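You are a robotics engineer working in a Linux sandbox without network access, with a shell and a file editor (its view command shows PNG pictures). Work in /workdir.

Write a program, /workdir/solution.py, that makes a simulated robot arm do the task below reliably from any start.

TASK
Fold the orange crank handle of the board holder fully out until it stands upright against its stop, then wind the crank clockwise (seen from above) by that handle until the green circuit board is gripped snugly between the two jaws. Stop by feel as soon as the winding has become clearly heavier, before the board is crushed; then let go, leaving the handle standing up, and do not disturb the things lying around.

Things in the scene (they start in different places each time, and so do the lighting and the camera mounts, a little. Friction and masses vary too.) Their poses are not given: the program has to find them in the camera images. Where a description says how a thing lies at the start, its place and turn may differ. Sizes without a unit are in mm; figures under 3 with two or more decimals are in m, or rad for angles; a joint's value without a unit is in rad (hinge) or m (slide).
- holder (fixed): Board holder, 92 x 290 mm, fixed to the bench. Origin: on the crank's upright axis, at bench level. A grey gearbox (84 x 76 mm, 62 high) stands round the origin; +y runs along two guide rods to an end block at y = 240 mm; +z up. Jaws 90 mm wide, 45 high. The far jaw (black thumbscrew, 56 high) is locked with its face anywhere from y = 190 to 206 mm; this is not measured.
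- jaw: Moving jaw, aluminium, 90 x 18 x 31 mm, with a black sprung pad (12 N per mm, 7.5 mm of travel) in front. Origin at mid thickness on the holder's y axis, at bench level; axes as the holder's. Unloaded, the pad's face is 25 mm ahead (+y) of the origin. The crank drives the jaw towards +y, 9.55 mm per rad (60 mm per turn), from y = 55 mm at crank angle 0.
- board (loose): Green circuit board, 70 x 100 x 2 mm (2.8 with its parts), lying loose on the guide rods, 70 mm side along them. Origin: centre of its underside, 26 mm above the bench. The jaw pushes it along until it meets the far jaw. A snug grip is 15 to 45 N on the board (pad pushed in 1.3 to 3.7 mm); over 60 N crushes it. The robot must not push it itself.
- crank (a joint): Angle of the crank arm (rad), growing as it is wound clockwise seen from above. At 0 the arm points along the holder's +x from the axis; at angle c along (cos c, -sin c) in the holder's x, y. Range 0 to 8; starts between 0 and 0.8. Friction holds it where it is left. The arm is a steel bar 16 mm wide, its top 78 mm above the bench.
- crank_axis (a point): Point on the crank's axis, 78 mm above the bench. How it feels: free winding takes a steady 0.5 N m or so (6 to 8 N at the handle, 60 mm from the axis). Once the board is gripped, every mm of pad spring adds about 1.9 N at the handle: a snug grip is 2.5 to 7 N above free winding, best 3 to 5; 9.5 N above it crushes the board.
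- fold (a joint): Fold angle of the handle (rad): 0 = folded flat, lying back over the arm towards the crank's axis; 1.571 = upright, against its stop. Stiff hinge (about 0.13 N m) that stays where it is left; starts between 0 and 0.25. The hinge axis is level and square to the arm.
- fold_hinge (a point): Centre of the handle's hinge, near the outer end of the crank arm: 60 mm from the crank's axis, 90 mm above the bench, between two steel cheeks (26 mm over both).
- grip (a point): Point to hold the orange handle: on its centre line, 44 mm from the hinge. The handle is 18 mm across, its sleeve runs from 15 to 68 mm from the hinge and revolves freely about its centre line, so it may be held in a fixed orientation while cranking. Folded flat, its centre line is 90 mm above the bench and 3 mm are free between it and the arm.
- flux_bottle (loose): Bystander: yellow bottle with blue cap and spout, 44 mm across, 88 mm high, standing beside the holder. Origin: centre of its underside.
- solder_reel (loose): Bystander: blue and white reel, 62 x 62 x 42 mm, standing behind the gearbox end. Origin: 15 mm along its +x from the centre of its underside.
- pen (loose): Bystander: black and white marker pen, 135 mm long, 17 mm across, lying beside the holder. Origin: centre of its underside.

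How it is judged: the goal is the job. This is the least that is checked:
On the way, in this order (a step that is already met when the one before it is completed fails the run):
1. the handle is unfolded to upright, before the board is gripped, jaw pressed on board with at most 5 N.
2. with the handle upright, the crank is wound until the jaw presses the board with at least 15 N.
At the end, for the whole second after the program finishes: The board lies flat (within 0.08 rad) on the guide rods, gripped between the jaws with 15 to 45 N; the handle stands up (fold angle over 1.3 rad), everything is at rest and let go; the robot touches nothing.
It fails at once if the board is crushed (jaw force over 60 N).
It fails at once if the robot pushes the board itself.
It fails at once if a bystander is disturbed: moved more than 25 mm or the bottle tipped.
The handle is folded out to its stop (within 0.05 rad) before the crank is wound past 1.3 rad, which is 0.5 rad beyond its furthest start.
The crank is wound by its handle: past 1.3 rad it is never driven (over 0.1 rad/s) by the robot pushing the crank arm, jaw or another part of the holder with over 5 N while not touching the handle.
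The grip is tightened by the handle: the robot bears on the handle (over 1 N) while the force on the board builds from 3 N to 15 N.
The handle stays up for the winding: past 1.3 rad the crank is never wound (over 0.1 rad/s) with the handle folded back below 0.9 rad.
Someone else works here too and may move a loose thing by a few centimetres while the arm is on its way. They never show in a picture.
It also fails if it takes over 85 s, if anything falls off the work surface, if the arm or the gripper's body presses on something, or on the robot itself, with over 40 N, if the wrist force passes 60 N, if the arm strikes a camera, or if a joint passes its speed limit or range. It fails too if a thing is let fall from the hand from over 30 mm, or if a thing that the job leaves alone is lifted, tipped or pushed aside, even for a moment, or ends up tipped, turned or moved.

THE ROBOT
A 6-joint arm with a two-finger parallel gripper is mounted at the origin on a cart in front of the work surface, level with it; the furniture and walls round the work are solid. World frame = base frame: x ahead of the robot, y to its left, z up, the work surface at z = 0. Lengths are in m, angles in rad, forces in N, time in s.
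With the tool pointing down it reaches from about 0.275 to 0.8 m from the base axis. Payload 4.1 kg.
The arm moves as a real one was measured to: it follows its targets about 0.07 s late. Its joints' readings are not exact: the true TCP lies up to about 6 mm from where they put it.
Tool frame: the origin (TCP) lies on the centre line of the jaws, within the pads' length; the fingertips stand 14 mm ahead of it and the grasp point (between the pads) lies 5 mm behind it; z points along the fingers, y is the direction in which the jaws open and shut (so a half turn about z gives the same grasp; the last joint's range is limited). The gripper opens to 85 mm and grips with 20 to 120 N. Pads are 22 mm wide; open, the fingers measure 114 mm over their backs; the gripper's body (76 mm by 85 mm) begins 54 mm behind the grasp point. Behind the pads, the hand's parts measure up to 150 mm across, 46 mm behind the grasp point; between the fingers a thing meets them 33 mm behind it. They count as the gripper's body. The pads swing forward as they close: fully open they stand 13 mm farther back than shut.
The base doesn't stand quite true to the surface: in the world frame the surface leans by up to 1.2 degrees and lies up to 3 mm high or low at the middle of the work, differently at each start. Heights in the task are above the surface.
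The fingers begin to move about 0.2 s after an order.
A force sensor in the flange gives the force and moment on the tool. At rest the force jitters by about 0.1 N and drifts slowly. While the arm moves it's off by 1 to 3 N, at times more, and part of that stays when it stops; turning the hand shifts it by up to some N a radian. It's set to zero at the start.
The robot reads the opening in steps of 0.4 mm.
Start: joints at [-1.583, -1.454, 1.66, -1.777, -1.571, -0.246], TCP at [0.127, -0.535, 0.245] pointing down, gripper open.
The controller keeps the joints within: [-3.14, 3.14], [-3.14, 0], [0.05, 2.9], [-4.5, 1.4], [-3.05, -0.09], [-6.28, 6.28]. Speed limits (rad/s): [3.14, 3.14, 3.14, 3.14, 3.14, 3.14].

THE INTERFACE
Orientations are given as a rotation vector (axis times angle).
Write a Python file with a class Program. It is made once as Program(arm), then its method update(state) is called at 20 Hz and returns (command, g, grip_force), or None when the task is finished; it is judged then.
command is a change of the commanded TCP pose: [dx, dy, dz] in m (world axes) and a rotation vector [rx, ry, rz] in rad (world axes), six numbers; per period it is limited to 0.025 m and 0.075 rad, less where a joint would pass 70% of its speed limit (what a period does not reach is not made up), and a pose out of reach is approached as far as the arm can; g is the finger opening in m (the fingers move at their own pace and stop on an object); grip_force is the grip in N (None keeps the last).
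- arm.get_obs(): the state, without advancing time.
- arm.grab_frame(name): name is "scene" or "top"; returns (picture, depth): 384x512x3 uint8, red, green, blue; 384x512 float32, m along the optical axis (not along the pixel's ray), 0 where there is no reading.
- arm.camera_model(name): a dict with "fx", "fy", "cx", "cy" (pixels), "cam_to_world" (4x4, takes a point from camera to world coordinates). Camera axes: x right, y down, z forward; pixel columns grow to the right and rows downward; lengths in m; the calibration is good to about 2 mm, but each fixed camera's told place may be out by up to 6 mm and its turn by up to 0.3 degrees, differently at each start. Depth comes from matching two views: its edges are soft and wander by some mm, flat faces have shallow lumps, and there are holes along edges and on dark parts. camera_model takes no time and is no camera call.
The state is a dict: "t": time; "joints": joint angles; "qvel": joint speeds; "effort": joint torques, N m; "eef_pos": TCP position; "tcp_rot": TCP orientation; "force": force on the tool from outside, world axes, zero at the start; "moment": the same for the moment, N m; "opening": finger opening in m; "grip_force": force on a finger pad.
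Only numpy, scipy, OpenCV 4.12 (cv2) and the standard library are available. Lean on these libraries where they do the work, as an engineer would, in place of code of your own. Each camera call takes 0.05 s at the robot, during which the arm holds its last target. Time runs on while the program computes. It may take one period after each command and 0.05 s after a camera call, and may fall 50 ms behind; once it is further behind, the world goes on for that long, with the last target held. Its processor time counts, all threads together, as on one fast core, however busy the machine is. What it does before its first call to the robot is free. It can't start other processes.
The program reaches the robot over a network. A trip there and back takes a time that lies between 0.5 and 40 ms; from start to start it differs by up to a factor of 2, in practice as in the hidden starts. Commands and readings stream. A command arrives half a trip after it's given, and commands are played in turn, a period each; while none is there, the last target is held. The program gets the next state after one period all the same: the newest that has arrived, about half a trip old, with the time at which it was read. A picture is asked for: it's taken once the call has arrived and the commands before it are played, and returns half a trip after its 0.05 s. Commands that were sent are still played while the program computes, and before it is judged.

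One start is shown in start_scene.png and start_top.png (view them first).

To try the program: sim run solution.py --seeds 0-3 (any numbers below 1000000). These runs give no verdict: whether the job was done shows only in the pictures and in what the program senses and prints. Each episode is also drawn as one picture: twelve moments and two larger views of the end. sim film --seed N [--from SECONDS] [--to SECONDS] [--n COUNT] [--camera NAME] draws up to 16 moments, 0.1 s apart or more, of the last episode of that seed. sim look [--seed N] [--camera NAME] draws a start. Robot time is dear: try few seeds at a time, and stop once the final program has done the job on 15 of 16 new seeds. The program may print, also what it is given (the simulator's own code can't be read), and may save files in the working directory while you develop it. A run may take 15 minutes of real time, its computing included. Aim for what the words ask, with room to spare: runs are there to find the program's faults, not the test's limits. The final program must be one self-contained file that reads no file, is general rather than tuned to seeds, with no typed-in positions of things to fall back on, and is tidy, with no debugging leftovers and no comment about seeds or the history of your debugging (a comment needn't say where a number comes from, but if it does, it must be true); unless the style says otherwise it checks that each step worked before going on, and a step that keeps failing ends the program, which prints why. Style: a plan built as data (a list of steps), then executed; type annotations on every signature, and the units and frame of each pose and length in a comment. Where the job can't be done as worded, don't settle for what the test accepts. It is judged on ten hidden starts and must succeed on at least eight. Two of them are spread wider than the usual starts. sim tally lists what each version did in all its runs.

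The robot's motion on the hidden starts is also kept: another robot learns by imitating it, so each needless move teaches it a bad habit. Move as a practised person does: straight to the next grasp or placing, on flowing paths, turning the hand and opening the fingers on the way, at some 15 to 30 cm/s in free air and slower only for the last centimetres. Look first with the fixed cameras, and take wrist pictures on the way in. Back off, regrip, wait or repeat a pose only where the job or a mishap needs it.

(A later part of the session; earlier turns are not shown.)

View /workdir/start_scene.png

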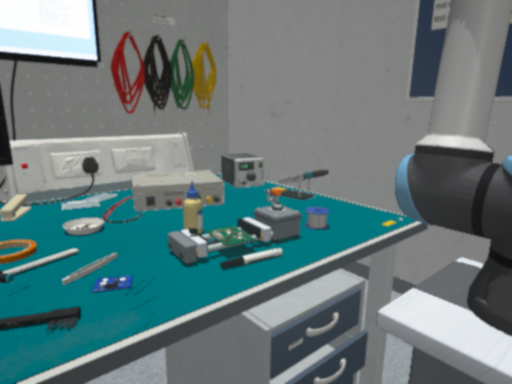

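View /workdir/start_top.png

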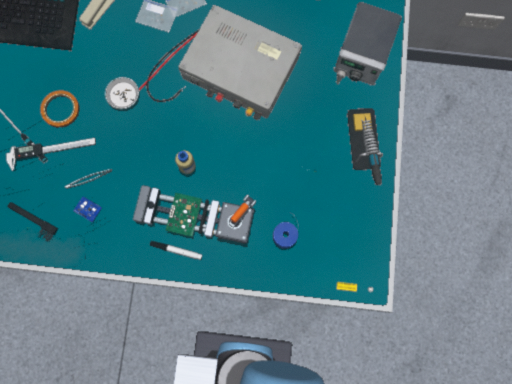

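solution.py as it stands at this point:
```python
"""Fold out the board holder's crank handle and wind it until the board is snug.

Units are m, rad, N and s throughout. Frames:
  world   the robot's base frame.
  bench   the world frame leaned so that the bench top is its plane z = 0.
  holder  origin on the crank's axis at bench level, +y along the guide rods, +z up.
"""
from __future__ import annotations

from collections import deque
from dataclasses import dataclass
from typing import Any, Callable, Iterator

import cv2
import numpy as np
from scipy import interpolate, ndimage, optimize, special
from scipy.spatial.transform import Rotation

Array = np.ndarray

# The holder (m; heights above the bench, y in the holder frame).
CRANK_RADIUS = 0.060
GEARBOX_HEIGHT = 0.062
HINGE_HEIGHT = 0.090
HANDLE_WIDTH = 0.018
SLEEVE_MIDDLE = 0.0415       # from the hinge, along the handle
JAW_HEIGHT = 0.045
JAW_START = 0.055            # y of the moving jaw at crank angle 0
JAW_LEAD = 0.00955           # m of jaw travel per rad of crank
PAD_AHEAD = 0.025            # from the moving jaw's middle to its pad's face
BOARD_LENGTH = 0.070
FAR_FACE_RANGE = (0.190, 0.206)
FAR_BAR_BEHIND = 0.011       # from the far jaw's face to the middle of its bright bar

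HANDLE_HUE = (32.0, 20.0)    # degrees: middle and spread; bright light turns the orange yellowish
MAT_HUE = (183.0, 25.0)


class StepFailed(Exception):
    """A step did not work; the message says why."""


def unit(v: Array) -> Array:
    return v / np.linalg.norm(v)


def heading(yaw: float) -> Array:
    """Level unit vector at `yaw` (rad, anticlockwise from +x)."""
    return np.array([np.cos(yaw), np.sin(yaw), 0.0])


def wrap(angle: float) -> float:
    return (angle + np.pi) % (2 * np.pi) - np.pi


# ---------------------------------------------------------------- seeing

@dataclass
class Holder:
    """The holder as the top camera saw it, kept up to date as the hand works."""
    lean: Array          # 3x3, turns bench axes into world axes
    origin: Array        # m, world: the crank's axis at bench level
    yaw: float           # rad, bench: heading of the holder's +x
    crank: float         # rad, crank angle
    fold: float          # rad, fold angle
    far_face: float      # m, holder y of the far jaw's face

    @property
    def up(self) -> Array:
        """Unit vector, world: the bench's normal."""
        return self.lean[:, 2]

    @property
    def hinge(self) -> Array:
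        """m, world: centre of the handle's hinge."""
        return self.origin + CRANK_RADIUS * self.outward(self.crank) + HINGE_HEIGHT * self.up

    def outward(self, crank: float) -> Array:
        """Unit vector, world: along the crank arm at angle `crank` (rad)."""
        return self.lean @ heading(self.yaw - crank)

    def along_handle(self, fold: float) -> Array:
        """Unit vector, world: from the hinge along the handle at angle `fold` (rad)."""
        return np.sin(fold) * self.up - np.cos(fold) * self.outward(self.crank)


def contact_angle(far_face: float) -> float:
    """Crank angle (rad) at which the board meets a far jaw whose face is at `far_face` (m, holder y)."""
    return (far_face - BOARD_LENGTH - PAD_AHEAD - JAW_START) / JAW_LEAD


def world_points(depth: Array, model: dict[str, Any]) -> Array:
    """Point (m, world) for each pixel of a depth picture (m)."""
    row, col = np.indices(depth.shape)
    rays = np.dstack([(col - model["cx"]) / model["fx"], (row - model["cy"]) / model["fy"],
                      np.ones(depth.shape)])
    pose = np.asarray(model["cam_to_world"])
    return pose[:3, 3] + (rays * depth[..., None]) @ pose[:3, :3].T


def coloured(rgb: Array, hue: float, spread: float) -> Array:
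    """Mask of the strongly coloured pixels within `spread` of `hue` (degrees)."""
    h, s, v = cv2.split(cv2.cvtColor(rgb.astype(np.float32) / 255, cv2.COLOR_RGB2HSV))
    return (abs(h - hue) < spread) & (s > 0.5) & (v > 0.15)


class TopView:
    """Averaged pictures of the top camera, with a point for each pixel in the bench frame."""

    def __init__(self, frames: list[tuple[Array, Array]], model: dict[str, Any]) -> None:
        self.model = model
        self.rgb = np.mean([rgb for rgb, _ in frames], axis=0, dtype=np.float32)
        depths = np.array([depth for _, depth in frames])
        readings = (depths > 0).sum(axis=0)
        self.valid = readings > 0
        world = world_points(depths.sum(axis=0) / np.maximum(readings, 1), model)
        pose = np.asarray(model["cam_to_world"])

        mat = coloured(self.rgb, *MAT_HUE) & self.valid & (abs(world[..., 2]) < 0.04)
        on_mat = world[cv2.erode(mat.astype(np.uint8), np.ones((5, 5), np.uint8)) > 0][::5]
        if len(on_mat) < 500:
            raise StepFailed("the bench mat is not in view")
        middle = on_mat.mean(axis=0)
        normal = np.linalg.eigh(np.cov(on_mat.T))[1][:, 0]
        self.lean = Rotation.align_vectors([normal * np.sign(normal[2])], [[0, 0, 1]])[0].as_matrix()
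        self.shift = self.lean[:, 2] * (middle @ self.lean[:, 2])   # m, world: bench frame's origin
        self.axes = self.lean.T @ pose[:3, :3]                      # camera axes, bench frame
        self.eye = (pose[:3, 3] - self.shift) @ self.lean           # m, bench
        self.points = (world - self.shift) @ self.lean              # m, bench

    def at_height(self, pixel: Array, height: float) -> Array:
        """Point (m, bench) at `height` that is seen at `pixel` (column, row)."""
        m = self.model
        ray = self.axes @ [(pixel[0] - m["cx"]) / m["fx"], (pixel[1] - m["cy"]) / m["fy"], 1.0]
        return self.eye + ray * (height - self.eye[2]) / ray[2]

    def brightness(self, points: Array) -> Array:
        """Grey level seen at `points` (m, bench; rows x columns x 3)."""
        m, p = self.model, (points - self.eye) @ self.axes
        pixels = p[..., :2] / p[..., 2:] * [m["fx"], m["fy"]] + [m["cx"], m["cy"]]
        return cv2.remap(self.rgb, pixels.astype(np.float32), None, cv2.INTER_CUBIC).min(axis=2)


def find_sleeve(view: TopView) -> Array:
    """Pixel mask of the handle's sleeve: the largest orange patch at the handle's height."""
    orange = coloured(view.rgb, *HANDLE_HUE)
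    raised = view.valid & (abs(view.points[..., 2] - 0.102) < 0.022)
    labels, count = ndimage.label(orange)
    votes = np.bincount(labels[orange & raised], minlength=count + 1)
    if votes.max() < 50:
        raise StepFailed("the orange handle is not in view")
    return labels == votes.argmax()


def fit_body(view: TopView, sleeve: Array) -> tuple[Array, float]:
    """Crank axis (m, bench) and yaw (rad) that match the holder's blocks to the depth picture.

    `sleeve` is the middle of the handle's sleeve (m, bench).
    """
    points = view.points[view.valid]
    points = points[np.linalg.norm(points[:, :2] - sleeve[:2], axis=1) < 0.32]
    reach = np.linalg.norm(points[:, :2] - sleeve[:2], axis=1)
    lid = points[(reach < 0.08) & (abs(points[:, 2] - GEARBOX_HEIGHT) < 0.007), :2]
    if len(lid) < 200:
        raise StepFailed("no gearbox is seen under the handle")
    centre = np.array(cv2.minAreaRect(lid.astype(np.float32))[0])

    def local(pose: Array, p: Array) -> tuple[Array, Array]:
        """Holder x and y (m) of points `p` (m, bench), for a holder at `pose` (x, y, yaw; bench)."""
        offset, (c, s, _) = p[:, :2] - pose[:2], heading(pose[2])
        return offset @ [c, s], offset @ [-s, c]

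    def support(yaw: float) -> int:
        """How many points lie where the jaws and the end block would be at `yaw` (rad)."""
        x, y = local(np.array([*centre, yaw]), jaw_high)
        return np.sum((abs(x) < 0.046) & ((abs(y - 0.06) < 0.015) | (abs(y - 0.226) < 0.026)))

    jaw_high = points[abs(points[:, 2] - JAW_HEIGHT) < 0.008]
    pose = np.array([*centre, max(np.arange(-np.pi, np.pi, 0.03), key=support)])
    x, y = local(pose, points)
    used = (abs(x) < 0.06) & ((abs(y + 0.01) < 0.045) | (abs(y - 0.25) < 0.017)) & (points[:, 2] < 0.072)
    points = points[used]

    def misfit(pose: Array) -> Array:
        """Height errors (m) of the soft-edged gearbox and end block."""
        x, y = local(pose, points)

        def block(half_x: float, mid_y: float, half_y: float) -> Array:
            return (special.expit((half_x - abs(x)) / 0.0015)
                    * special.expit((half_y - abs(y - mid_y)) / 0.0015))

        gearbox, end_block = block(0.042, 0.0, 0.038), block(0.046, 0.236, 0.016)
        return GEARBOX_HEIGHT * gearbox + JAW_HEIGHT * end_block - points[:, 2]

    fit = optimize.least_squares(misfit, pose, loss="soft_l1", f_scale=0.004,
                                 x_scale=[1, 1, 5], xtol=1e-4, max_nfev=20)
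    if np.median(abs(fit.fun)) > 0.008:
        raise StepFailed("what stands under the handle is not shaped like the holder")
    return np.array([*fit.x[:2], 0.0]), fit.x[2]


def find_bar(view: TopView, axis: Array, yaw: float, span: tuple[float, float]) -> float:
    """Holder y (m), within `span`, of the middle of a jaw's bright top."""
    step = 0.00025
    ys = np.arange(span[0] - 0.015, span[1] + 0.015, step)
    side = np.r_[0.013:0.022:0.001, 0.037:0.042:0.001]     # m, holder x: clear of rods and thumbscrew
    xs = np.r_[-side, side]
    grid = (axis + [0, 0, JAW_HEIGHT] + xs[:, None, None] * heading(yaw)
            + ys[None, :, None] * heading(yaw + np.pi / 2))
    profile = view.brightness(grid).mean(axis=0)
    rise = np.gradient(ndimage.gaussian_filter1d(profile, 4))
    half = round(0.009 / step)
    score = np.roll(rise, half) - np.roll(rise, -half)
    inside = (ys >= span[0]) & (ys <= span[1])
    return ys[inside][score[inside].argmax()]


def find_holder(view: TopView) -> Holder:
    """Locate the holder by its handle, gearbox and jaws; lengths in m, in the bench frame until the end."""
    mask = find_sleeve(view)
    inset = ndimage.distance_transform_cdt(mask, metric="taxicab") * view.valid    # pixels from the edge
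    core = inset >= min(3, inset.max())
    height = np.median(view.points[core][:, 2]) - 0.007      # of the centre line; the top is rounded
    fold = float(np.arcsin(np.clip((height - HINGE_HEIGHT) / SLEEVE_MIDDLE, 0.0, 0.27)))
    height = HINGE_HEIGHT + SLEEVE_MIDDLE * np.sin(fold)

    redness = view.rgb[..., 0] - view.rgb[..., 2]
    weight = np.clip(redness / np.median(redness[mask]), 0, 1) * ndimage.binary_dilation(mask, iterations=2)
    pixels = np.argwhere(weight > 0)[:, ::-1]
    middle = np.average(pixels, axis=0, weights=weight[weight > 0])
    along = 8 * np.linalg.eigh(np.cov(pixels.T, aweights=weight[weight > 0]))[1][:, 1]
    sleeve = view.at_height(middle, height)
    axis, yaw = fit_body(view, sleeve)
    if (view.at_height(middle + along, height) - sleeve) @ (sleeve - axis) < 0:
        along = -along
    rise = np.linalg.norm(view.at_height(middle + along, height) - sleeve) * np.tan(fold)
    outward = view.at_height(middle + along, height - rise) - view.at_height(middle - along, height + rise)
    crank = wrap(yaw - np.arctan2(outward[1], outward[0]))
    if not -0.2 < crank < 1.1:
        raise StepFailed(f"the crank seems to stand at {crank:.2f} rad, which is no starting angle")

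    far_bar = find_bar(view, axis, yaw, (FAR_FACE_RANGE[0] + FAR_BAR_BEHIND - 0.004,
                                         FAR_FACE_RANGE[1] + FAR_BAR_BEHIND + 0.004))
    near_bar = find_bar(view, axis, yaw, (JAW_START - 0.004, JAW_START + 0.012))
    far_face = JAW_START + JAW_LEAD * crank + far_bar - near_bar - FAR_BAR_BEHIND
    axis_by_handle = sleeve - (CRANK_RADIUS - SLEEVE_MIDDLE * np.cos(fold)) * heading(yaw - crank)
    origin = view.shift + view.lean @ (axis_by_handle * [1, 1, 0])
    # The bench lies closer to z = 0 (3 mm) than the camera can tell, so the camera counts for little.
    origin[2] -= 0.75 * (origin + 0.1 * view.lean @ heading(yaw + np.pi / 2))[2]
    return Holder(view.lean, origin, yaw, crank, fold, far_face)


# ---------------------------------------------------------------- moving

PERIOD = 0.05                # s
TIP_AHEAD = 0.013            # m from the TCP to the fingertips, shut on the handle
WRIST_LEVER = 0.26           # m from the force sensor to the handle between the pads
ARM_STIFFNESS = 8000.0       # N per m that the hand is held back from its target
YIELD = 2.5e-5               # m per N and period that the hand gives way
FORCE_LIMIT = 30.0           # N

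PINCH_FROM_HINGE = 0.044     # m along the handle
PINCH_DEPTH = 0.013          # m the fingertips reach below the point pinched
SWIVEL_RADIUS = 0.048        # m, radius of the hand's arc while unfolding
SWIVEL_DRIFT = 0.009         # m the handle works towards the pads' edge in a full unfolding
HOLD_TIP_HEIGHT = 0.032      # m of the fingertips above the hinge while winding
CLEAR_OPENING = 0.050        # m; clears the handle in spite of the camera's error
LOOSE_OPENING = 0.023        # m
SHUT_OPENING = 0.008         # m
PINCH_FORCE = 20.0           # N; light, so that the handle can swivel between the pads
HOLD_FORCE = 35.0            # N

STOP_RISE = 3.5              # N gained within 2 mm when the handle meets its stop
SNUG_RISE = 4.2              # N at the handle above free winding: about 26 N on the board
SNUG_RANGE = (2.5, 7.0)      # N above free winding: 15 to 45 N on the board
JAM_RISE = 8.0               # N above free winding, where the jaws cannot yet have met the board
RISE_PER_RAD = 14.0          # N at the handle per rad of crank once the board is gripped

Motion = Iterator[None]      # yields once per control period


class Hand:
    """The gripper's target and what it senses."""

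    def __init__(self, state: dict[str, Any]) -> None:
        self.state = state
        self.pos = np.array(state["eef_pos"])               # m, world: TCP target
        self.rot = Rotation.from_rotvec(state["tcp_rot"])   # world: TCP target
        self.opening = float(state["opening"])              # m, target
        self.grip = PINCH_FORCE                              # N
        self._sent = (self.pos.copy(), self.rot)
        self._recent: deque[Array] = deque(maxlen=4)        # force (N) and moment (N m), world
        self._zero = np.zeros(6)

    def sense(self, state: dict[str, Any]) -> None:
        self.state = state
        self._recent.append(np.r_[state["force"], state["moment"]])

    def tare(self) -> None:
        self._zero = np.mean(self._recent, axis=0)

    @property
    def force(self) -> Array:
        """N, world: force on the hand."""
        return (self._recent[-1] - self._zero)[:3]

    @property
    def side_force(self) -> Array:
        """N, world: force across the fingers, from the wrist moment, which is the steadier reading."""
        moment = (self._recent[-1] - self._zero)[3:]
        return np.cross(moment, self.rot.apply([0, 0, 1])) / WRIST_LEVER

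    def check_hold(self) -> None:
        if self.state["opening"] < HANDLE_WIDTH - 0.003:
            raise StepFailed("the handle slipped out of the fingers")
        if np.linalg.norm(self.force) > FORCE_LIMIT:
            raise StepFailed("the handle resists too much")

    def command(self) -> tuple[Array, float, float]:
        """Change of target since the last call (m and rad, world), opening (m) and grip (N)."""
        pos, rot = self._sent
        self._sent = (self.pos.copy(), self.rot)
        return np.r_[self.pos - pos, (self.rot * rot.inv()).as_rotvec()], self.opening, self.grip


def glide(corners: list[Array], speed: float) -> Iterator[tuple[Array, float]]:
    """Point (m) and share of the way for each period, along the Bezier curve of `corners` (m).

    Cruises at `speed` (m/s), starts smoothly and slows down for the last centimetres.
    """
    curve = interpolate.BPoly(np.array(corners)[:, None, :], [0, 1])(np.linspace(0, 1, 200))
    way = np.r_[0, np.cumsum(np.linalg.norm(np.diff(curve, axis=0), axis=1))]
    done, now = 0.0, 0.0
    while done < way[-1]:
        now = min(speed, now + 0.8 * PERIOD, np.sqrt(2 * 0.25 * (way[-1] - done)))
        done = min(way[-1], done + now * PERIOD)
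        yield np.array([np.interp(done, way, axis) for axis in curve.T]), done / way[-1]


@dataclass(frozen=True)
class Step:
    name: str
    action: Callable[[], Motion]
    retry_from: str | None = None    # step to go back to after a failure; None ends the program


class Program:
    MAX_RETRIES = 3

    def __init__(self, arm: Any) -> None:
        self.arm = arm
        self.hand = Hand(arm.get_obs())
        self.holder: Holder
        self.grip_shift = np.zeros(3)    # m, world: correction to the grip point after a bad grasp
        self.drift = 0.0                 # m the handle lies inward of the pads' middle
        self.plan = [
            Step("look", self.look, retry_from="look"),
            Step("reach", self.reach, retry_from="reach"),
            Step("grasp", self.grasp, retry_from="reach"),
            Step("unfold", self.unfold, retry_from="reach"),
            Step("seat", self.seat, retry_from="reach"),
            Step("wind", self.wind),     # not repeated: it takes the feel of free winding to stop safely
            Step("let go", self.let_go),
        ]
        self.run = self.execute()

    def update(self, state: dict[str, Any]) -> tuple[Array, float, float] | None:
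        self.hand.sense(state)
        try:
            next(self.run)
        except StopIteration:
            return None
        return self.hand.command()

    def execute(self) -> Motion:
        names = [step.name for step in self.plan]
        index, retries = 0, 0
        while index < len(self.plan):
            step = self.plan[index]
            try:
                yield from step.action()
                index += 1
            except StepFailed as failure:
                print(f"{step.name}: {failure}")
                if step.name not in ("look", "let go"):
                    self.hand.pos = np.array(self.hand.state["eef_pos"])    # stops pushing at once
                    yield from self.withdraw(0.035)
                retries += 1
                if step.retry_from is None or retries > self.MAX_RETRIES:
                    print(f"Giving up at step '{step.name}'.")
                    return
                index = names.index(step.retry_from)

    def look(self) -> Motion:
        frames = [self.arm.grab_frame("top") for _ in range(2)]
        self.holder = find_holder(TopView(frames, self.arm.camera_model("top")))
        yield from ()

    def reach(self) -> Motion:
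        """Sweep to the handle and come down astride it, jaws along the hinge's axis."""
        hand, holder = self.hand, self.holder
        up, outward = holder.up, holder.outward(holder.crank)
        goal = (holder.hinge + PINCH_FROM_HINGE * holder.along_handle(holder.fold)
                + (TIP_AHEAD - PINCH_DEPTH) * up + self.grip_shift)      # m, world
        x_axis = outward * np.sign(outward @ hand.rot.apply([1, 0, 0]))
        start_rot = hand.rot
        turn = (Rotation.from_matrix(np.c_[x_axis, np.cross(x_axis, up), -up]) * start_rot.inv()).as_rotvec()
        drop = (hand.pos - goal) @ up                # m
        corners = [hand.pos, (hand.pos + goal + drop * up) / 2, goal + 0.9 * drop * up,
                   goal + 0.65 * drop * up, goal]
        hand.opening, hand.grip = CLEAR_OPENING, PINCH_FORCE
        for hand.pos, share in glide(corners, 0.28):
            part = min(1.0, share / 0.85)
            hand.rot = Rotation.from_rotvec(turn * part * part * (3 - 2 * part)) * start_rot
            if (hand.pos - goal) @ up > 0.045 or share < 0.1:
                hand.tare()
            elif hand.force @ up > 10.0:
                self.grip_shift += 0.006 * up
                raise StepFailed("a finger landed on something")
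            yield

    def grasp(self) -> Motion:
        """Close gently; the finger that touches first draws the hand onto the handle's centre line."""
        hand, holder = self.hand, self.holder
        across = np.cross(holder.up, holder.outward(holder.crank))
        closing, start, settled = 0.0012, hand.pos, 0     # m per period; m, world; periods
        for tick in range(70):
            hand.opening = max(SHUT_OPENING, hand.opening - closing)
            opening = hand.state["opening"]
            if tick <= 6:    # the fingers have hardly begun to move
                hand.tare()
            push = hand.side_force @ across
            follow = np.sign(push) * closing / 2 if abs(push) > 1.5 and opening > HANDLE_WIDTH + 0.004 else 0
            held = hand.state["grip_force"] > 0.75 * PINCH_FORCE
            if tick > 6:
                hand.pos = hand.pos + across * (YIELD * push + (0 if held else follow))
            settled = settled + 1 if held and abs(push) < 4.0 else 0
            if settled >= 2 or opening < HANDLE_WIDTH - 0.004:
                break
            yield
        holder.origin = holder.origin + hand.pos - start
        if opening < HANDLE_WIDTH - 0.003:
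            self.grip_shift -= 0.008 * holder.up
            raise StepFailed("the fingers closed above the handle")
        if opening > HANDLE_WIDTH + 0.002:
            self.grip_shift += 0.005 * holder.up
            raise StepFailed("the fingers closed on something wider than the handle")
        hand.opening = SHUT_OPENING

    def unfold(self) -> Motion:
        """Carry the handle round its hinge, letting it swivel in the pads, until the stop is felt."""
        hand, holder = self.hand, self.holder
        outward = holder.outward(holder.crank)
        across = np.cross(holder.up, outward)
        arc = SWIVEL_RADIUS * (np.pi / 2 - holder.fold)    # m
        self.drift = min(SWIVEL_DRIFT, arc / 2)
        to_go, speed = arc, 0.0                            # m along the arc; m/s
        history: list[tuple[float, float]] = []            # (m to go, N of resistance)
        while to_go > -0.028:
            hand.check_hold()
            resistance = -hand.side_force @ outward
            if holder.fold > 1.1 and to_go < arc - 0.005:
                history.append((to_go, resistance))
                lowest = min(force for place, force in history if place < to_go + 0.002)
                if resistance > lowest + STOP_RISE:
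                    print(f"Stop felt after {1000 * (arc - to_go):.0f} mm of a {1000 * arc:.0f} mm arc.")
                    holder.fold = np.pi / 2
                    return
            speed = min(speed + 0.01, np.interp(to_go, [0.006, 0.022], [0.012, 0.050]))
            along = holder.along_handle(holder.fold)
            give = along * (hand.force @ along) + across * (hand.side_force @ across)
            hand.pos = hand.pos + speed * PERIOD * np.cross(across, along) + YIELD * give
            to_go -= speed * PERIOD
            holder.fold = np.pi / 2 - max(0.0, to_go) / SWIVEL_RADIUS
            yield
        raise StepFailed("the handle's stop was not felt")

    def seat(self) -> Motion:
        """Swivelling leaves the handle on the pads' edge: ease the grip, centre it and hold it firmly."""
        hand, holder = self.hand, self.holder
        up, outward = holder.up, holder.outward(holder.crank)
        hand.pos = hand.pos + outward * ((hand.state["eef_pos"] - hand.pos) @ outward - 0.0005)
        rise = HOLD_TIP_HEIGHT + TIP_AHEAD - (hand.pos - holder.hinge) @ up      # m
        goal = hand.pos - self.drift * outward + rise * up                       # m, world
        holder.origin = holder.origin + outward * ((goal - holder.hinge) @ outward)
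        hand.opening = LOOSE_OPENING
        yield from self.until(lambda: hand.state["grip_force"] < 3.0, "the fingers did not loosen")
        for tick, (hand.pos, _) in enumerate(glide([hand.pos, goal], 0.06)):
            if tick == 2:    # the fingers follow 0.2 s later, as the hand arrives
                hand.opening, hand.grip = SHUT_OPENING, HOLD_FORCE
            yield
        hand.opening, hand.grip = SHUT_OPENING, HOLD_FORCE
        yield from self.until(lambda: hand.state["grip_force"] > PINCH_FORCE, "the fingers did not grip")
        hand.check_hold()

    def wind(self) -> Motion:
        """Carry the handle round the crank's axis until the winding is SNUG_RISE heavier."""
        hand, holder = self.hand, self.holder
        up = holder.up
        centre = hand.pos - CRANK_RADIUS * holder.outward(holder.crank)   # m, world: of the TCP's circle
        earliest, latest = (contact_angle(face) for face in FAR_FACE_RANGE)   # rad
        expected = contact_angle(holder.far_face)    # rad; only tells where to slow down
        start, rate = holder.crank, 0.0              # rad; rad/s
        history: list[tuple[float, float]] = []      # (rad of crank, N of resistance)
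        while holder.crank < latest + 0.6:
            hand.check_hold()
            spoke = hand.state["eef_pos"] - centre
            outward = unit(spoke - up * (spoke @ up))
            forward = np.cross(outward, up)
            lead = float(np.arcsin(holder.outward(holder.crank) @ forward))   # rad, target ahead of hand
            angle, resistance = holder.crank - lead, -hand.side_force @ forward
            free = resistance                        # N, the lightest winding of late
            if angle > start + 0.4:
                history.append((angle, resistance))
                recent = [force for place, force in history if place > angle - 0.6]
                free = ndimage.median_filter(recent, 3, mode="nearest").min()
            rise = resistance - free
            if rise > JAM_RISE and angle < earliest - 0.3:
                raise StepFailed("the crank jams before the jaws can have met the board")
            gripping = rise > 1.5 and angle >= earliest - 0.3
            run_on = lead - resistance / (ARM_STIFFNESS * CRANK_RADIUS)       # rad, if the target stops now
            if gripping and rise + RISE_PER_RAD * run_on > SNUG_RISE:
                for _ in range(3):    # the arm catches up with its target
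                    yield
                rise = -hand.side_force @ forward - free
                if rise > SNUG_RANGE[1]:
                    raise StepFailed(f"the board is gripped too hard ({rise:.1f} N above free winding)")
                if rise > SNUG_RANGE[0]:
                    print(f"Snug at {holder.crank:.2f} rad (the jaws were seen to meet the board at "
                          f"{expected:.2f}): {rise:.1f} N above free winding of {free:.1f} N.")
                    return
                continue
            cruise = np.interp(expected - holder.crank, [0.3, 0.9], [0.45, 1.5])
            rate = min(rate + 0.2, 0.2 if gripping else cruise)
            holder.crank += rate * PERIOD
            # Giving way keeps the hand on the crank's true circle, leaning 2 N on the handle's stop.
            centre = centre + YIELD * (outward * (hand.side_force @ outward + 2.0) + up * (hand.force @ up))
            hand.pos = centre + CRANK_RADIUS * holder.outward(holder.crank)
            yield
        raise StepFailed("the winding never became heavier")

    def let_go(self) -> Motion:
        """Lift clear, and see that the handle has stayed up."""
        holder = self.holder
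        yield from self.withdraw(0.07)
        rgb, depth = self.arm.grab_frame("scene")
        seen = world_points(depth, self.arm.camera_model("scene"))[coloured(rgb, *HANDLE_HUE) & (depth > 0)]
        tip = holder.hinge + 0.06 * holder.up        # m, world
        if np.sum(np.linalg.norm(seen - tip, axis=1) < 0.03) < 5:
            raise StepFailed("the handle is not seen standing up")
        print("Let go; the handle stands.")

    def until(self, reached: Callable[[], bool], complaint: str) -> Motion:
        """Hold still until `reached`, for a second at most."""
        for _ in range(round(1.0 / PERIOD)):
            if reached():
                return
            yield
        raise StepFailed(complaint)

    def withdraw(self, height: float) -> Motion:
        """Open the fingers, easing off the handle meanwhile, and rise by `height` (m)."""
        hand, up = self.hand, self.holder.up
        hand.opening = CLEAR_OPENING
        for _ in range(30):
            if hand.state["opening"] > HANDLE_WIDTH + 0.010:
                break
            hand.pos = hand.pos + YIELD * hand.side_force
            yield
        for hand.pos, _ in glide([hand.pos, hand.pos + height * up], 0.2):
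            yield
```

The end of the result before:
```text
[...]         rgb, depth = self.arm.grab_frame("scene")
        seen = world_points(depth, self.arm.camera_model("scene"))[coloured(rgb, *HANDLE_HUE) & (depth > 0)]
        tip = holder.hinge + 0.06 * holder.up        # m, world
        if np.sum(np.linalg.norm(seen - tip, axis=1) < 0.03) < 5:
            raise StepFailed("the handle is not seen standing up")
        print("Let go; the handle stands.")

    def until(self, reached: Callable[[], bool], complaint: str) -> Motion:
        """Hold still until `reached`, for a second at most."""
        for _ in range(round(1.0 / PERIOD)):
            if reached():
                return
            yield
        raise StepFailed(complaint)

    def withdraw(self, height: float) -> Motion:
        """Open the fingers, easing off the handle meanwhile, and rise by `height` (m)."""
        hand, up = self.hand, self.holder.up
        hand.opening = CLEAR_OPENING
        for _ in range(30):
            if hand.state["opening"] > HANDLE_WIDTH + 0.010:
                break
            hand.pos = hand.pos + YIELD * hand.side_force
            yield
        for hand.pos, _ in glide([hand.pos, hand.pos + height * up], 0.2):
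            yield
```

```bash
cd /workdir; python3 - <<'E'
s=open('solution.py').read()
def rep(a,b):
    global s
    assert s.count(a)==1,a
    s=s.replace(a,b)
rep("self.grip = PINCH_FORCE                              # N","self.grip = PINCH_FORCE                             # N")
rep("    step = 0.00025\n","    step = 0.00025                                         # m\n")
rep("    points = view.points[view.valid]\n","    points = view.points[view.valid]                       # m, bench\n")
rep("        world = world_points(depths.sum(axis=0) / np.maximum(readings, 1), model)\n        pose = np.asarray(model[\"cam_to_world\"])\n","        world = world_points(depths.sum(axis=0) / np.maximum(readings, 1), model)   # m, world\n        pose = np.asarray(model[\"cam_to_world\"])                                    # m, camera to world\n")
rep("        corners = [hand.pos, (hand.pos + goal + drop * up) / 2, goal + 0.9 * drop * up,\n                   goal + 0.65 * drop * up, goal]\n","        corners = [hand.pos, (hand.pos + goal + drop * up) / 2, goal + 0.9 * drop * up,\n                   goal + 0.65 * drop * up, goal]    # m, world\n")
rep('''            spoke = hand.state["eef_pos"] - centre\n''','''            spoke = hand.state["eef_pos"] - centre   # m, world\n''')
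rep("    done, now = 0.0, 0.0\n","    done, now = 0.0, 0.0     # m; m/s\n")
open('solution.py','w').write(s)
E
sim run solution.py --seeds 2000-2007 | grep -v -e drawn -e printed
```

```text
seed 2000: ran (16.69 s, 0.07 s of it while the program computed)
  peaks (forces smoothed over 0.04 s; joint_speed as a share of its limit): {'wrist_N': 19.14, 'joint_speed': 0.21}
    Stop felt after 77 mm of a 71 mm arc.
    Snug at 5.98 rad (the jaws were seen to meet the board at 5.62): 4.2 N above free winding of 8.8 N.
    Let go; the handle stands.
seed 2001: ran (16.46 s, 0.08 s of it while the program computed)
  peaks (forces smoothed over 0.04 s; joint_speed as a share of its limit): {'wrist_N': 18.2, 'joint_speed': 0.18}
    Stop felt after 71 mm of a 66 mm arc.
    Snug at 5.94 rad (the jaws were seen to meet the board at 5.61): 4.2 N above free winding of 9.0 N.
    Let go; the handle stands.
seed 2002: ran (17.05 s, 0.07 s of it while the program computed)
  peaks (forces smoothed over 0.04 s; joint_speed as a share of its limit): {'wrist_N': 20.23, 'joint_speed': 0.22}
    Stop felt after 71 mm of a 65 mm arc.
    Snug at 6.12 rad (the jaws were seen to meet the board at 5.87): 4.2 N above free winding of 9.1 N.
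    Let go; the handle stands.
seed 2003: ran (16.67 s, 0.05 s of it while the program computed)
  peaks (forces smoothed over 0.04 s; joint_speed as a share of its limit): {'wrist_N': 15.28, 'joint_speed': 0.21}
    Stop felt after 74 mm of a 66 mm arc.
    Snug at 5.63 rad (the jaws were seen to meet the board at 5.27): 4.3 N above free winding of 9.0 N.
    Let go; the handle stands.
seed 2004: ran (16.07 s, 0.05 s of it while the program computed)
  peaks (forces smoothed over 0.04 s; joint_speed as a share of its limit): {'wrist_N': 18.72, 'joint_speed': 0.22}
    Stop felt after 77 mm of a 71 mm arc.
    Snug at 4.77 rad (the jaws were seen to meet the board at 4.41): 4.3 N above free winding of 9.4 N.
    Let go; the handle stands.
seed 2005: ran (16.15 s, 0.05 s of it while the program computed)
  peaks (forces smoothed over 0.04 s; joint_speed as a share of its limit): {'wrist_N': 18.66, 'joint_speed': 0.22}
    Stop felt after 72 mm of a 69 mm arc.
    Snug at 5.13 rad (the jaws were seen to meet the board at 4.79): 4.3 N above free winding of 8.9 N.
    Let go; the handle stands.
seed 2006: ran (16.04 s, 0.07 s of it while the program computed)
  peaks (forces smoothed over 0.04 s; joint_speed as a share of its limit): {'wrist_N': 16.7, 'joint_speed': 0.22}
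    Stop felt after 67 mm of a 70 mm arc.
    Snug at 6.07 rad (the jaws were seen to meet the board at 5.73): 4.2 N above free winding of 9.0 N.
    Let go; the handle stands.
seed 2007: ran (16.32 s, 0.05 s of it while the program computed)
  peaks (forces smoothed over 0.04 s; joint_speed as a share of its limit): {'wrist_N': 20.77, 'joint_speed': 0.21}
    Stop felt after 69 mm of a 65 mm arc.
    Snug at 5.99 rad (the jaws were seen to meet the board at 5.72): 4.3 N above free winding of 9.1 N.
    Let go; the handle stands.
8 run
```

```bash
cd /workdir; sim run solution.py --seeds 2008-2015 | grep -v -e drawn -e printed; sim tally; python3 - <<'E'
import cv2,glob,numpy as np
ims=[]
for s in range(2000,2016):
    im=cv2.imread(glob.glob(f'pics/film_*_{s}.png')[0]); ims.append(cv2.resize(im[675+130:675+350,600+150:600+470],None,fx=1.5,fy=1.5,interpolation=cv2.INTER_CUBIC))
cv2.imwrite('pics/a.png',np.vstack([np.hstack(ims[i:i+4]) for i in range(0,16,4)]))
E
```

View /workdir/pics/a.png

```text
seed 2008: ran (16.24 s, 0.07 s of it while the program computed)
  peaks (forces smoothed over 0.04 s; joint_speed as a share of its limit): {'wrist_N': 16.09, 'joint_speed': 0.24}
    Stop felt after 79 mm of a 75 mm arc.
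    Snug at 5.26 rad (the jaws were seen to meet the board at 4.87): 4.3 N above free winding of 9.0 N.
    Let go; the handle stands.
seed 2009: ran (17.01 s, 0.07 s of it while the program computed)
  peaks (forces smoothed over 0.04 s; joint_speed as a share of its limit): {'wrist_N': 19.66, 'joint_speed': 0.23}
    Stop felt after 78 mm of a 68 mm arc.
    Snug at 5.32 rad (the jaws were seen to meet the board at 5.01): 4.2 N above free winding of 8.9 N.
    Let go; the handle stands.
seed 2010: ran (17.19 s, 0.07 s of it while the program computed)
  peaks (forces smoothed over 0.04 s; joint_speed as a share of its limit): {'wrist_N': 16.19, 'joint_speed': 0.23}
    Stop felt after 79 mm of a 67 mm arc.
    Snug at 5.90 rad (the jaws were seen to meet the board at 5.57): 4.2 N above free winding of 8.9 N.
    Let go; the handle stands.
seed 2011: ran (16.14 s, 0.07 s of it while the program computed)
  peaks (forces smoothed over 0.04 s; joint_speed as a share of its limit): {'wrist_N': 17.76, 'joint_speed': 0.21}
    Stop felt after 78 mm of a 75 mm arc.
    Snug at 5.53 rad (the jaws were seen to meet the board at 5.23): 4.4 N above free winding of 9.0 N.
    Let go; the handle stands.
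seed 2012: ran (16.13 s, 0.06 s of it while the program computed)
  peaks (forces smoothed over 0.04 s; joint_speed as a share of its limit): {'wrist_N': 18.54, 'joint_speed': 0.2}
    Stop felt after 77 mm of a 72 mm arc.
    Snug at 5.43 rad (the jaws were seen to meet the board at 5.07): 4.1 N above free winding of 9.0 N.
    Let go; the handle stands.
seed 2013: ran (15.71 s, 0.05 s of it while the program computed)
  peaks (forces smoothed over 0.04 s; joint_speed as a share of its limit): {'wrist_N': 16.77, 'joint_speed': 0.2}
    Stop felt after 75 mm of a 71 mm arc.
    Snug at 5.14 rad (the jaws were seen to meet the board at 4.86): 4.3 N above free winding of 8.8 N.
    Let go; the handle stands.
seed 2014: ran (15.37 s, 0.07 s of it while the program computed)
  peaks (forces smoothed over 0.04 s; joint_speed as a share of its limit): {'wrist_N': 18.59, 'joint_speed': 0.2}
    Stop felt after 69 mm of a 70 mm arc.
    Snug at 4.80 rad (the jaws were seen to meet the board at 4.46): 4.4 N above free winding of 9.2 N.
    Let go; the handle stands.
seed 2015: ran (15.61 s, 0.06 s of it while the program computed)
  peaks (forces smoothed over 0.04 s; joint_speed as a share of its limit): {'wrist_N': 15.49, 'joint_speed': 0.19}
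    Stop felt after 67 mm of a 68 mm arc.
    Snug at 5.44 rad (the jaws were seen to meet the board at 5.08): 4.4 N above free winding of 8.9 N.
    Let go; the handle stands.
8 run
version 1, probe.py: 8 runs, on seeds 0-7; peak wrist force 0 N, highest fall 0 mm, largest shift of a thing to be left alone 0 mm
version 2, e.py: 2 runs, on seeds 0-1; peak wrist force 22 N, highest fall 0 mm, largest shift of a thing to be left alone 0 mm
version 3, e.py: 4 runs, on seeds 0-3; peak wrist force 22 N, highest fall 0 mm, largest shift of a thing to be left alone 0 mm
version 4, e.py: 4 runs, on seeds 3-6; peak wrist force 19 N, highest fall 0 mm, largest shift of a thing to be left alone 0 mm
version 5, e.py: 1 runs, on seeds 5; peak wrist force 60 N, highest fall 0 mm, largest shift of a thing to be left alone 0 mm
version 6, e.py: 1 runs, on seeds 5; peak wrist force 21 N, highest fall 0 mm, largest shift of a thing to be left alone 0 mm
version 7, e.py: 1 runs, on seeds 5; peak wrist force 16 N, highest fall 0 mm, largest shift of a thing to be left alone 0 mm
version 8, e.py: 1 runs, on seeds 5; peak wrist force 15 N, highest fall 0 mm, largest shift of a thing to be left alone 0 mm
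version 9, solution.py: 4 runs, on seeds 100-103; peak wrist force 18 N, highest fall 0 mm, largest shift of a thing to be left alone 0 mm
version 10, solution.py as it stands: 16 runs, on seeds 2000-2015; peak wrist force 21 N, highest fall 0 mm, largest shift of a thing to be left alone 0 mm
```

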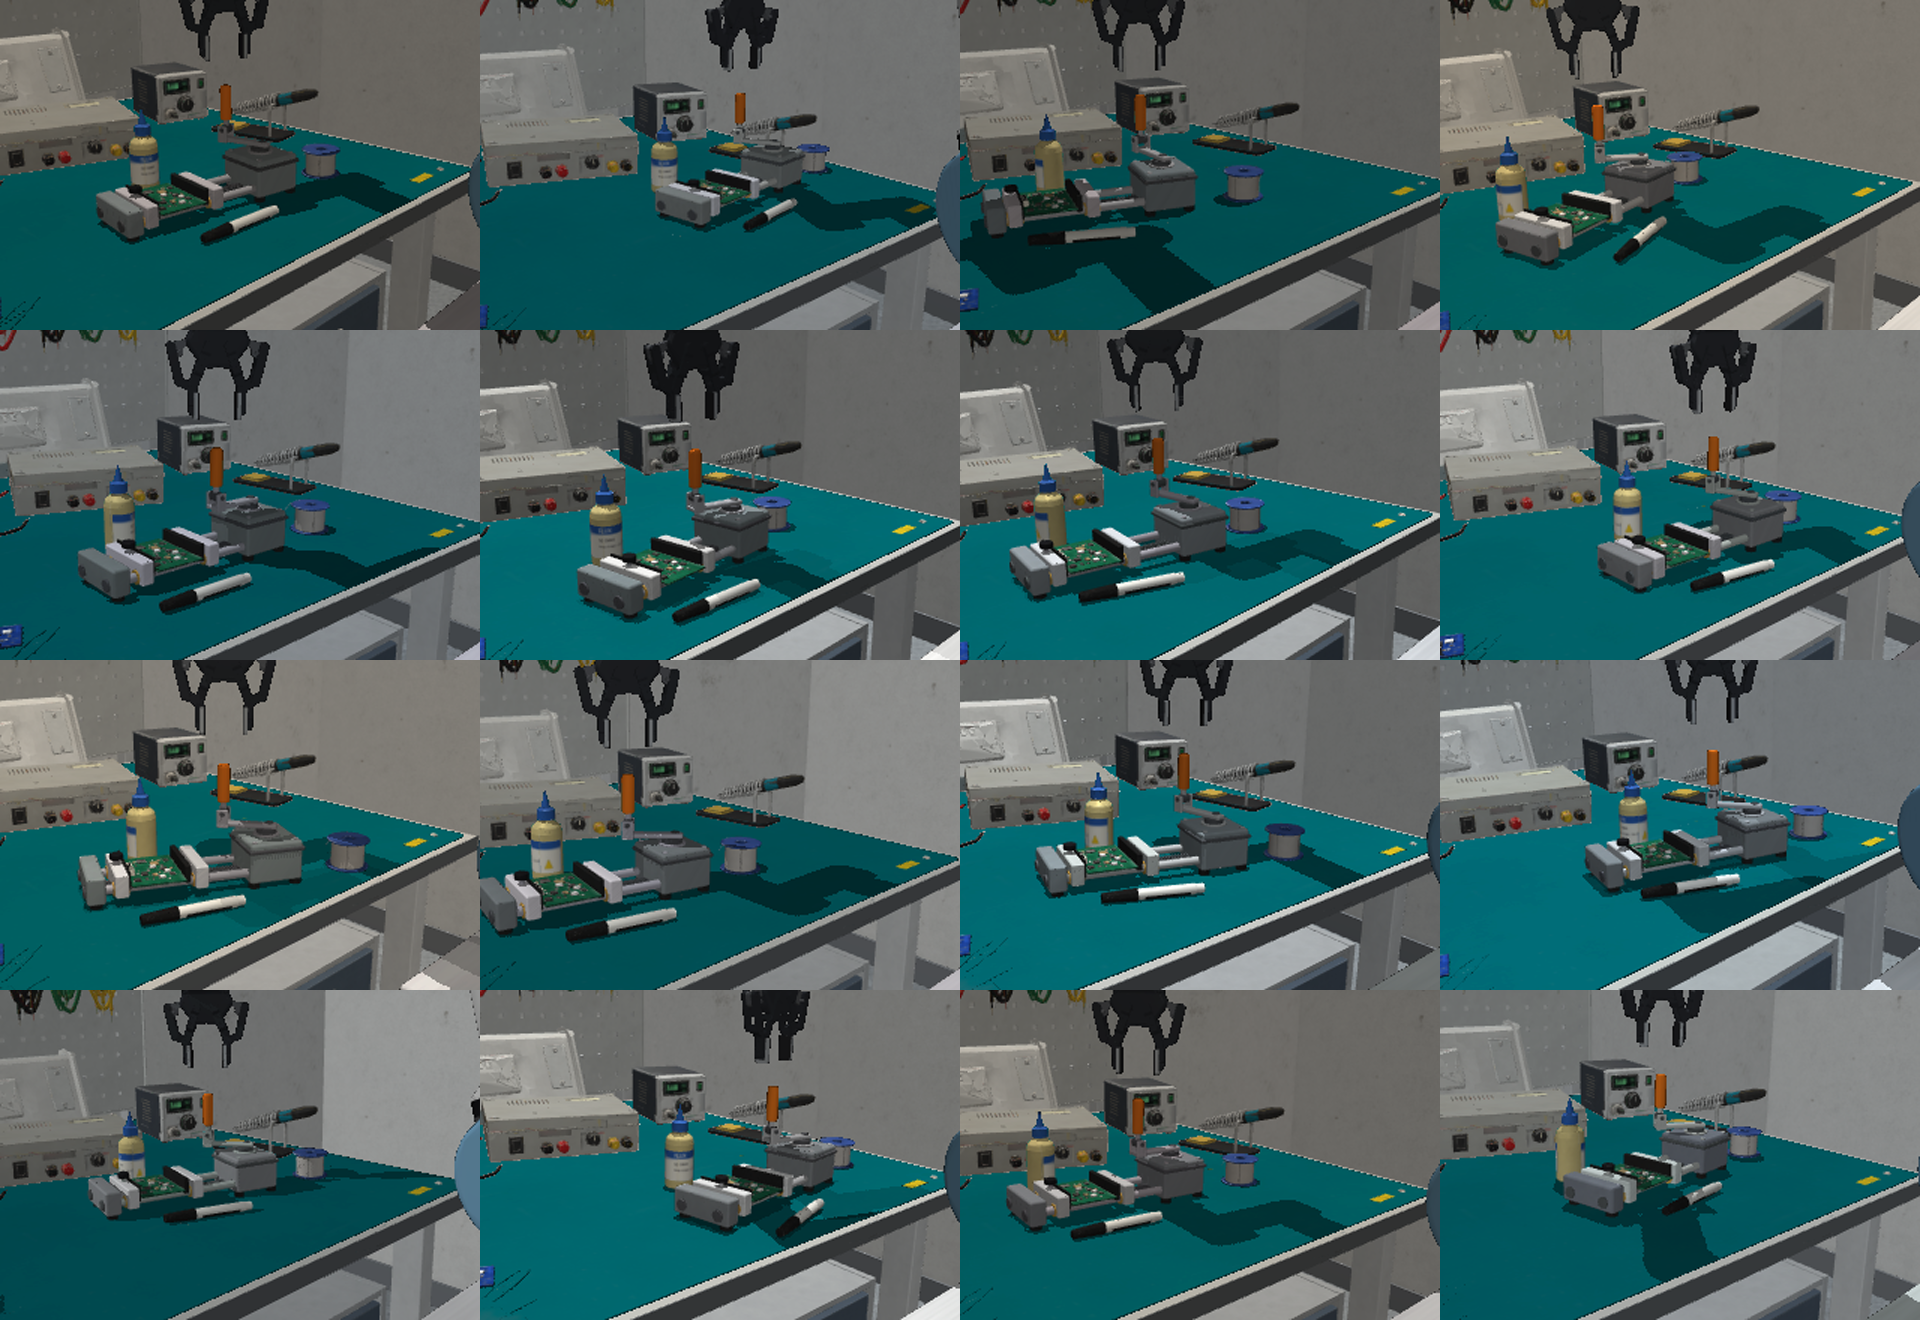

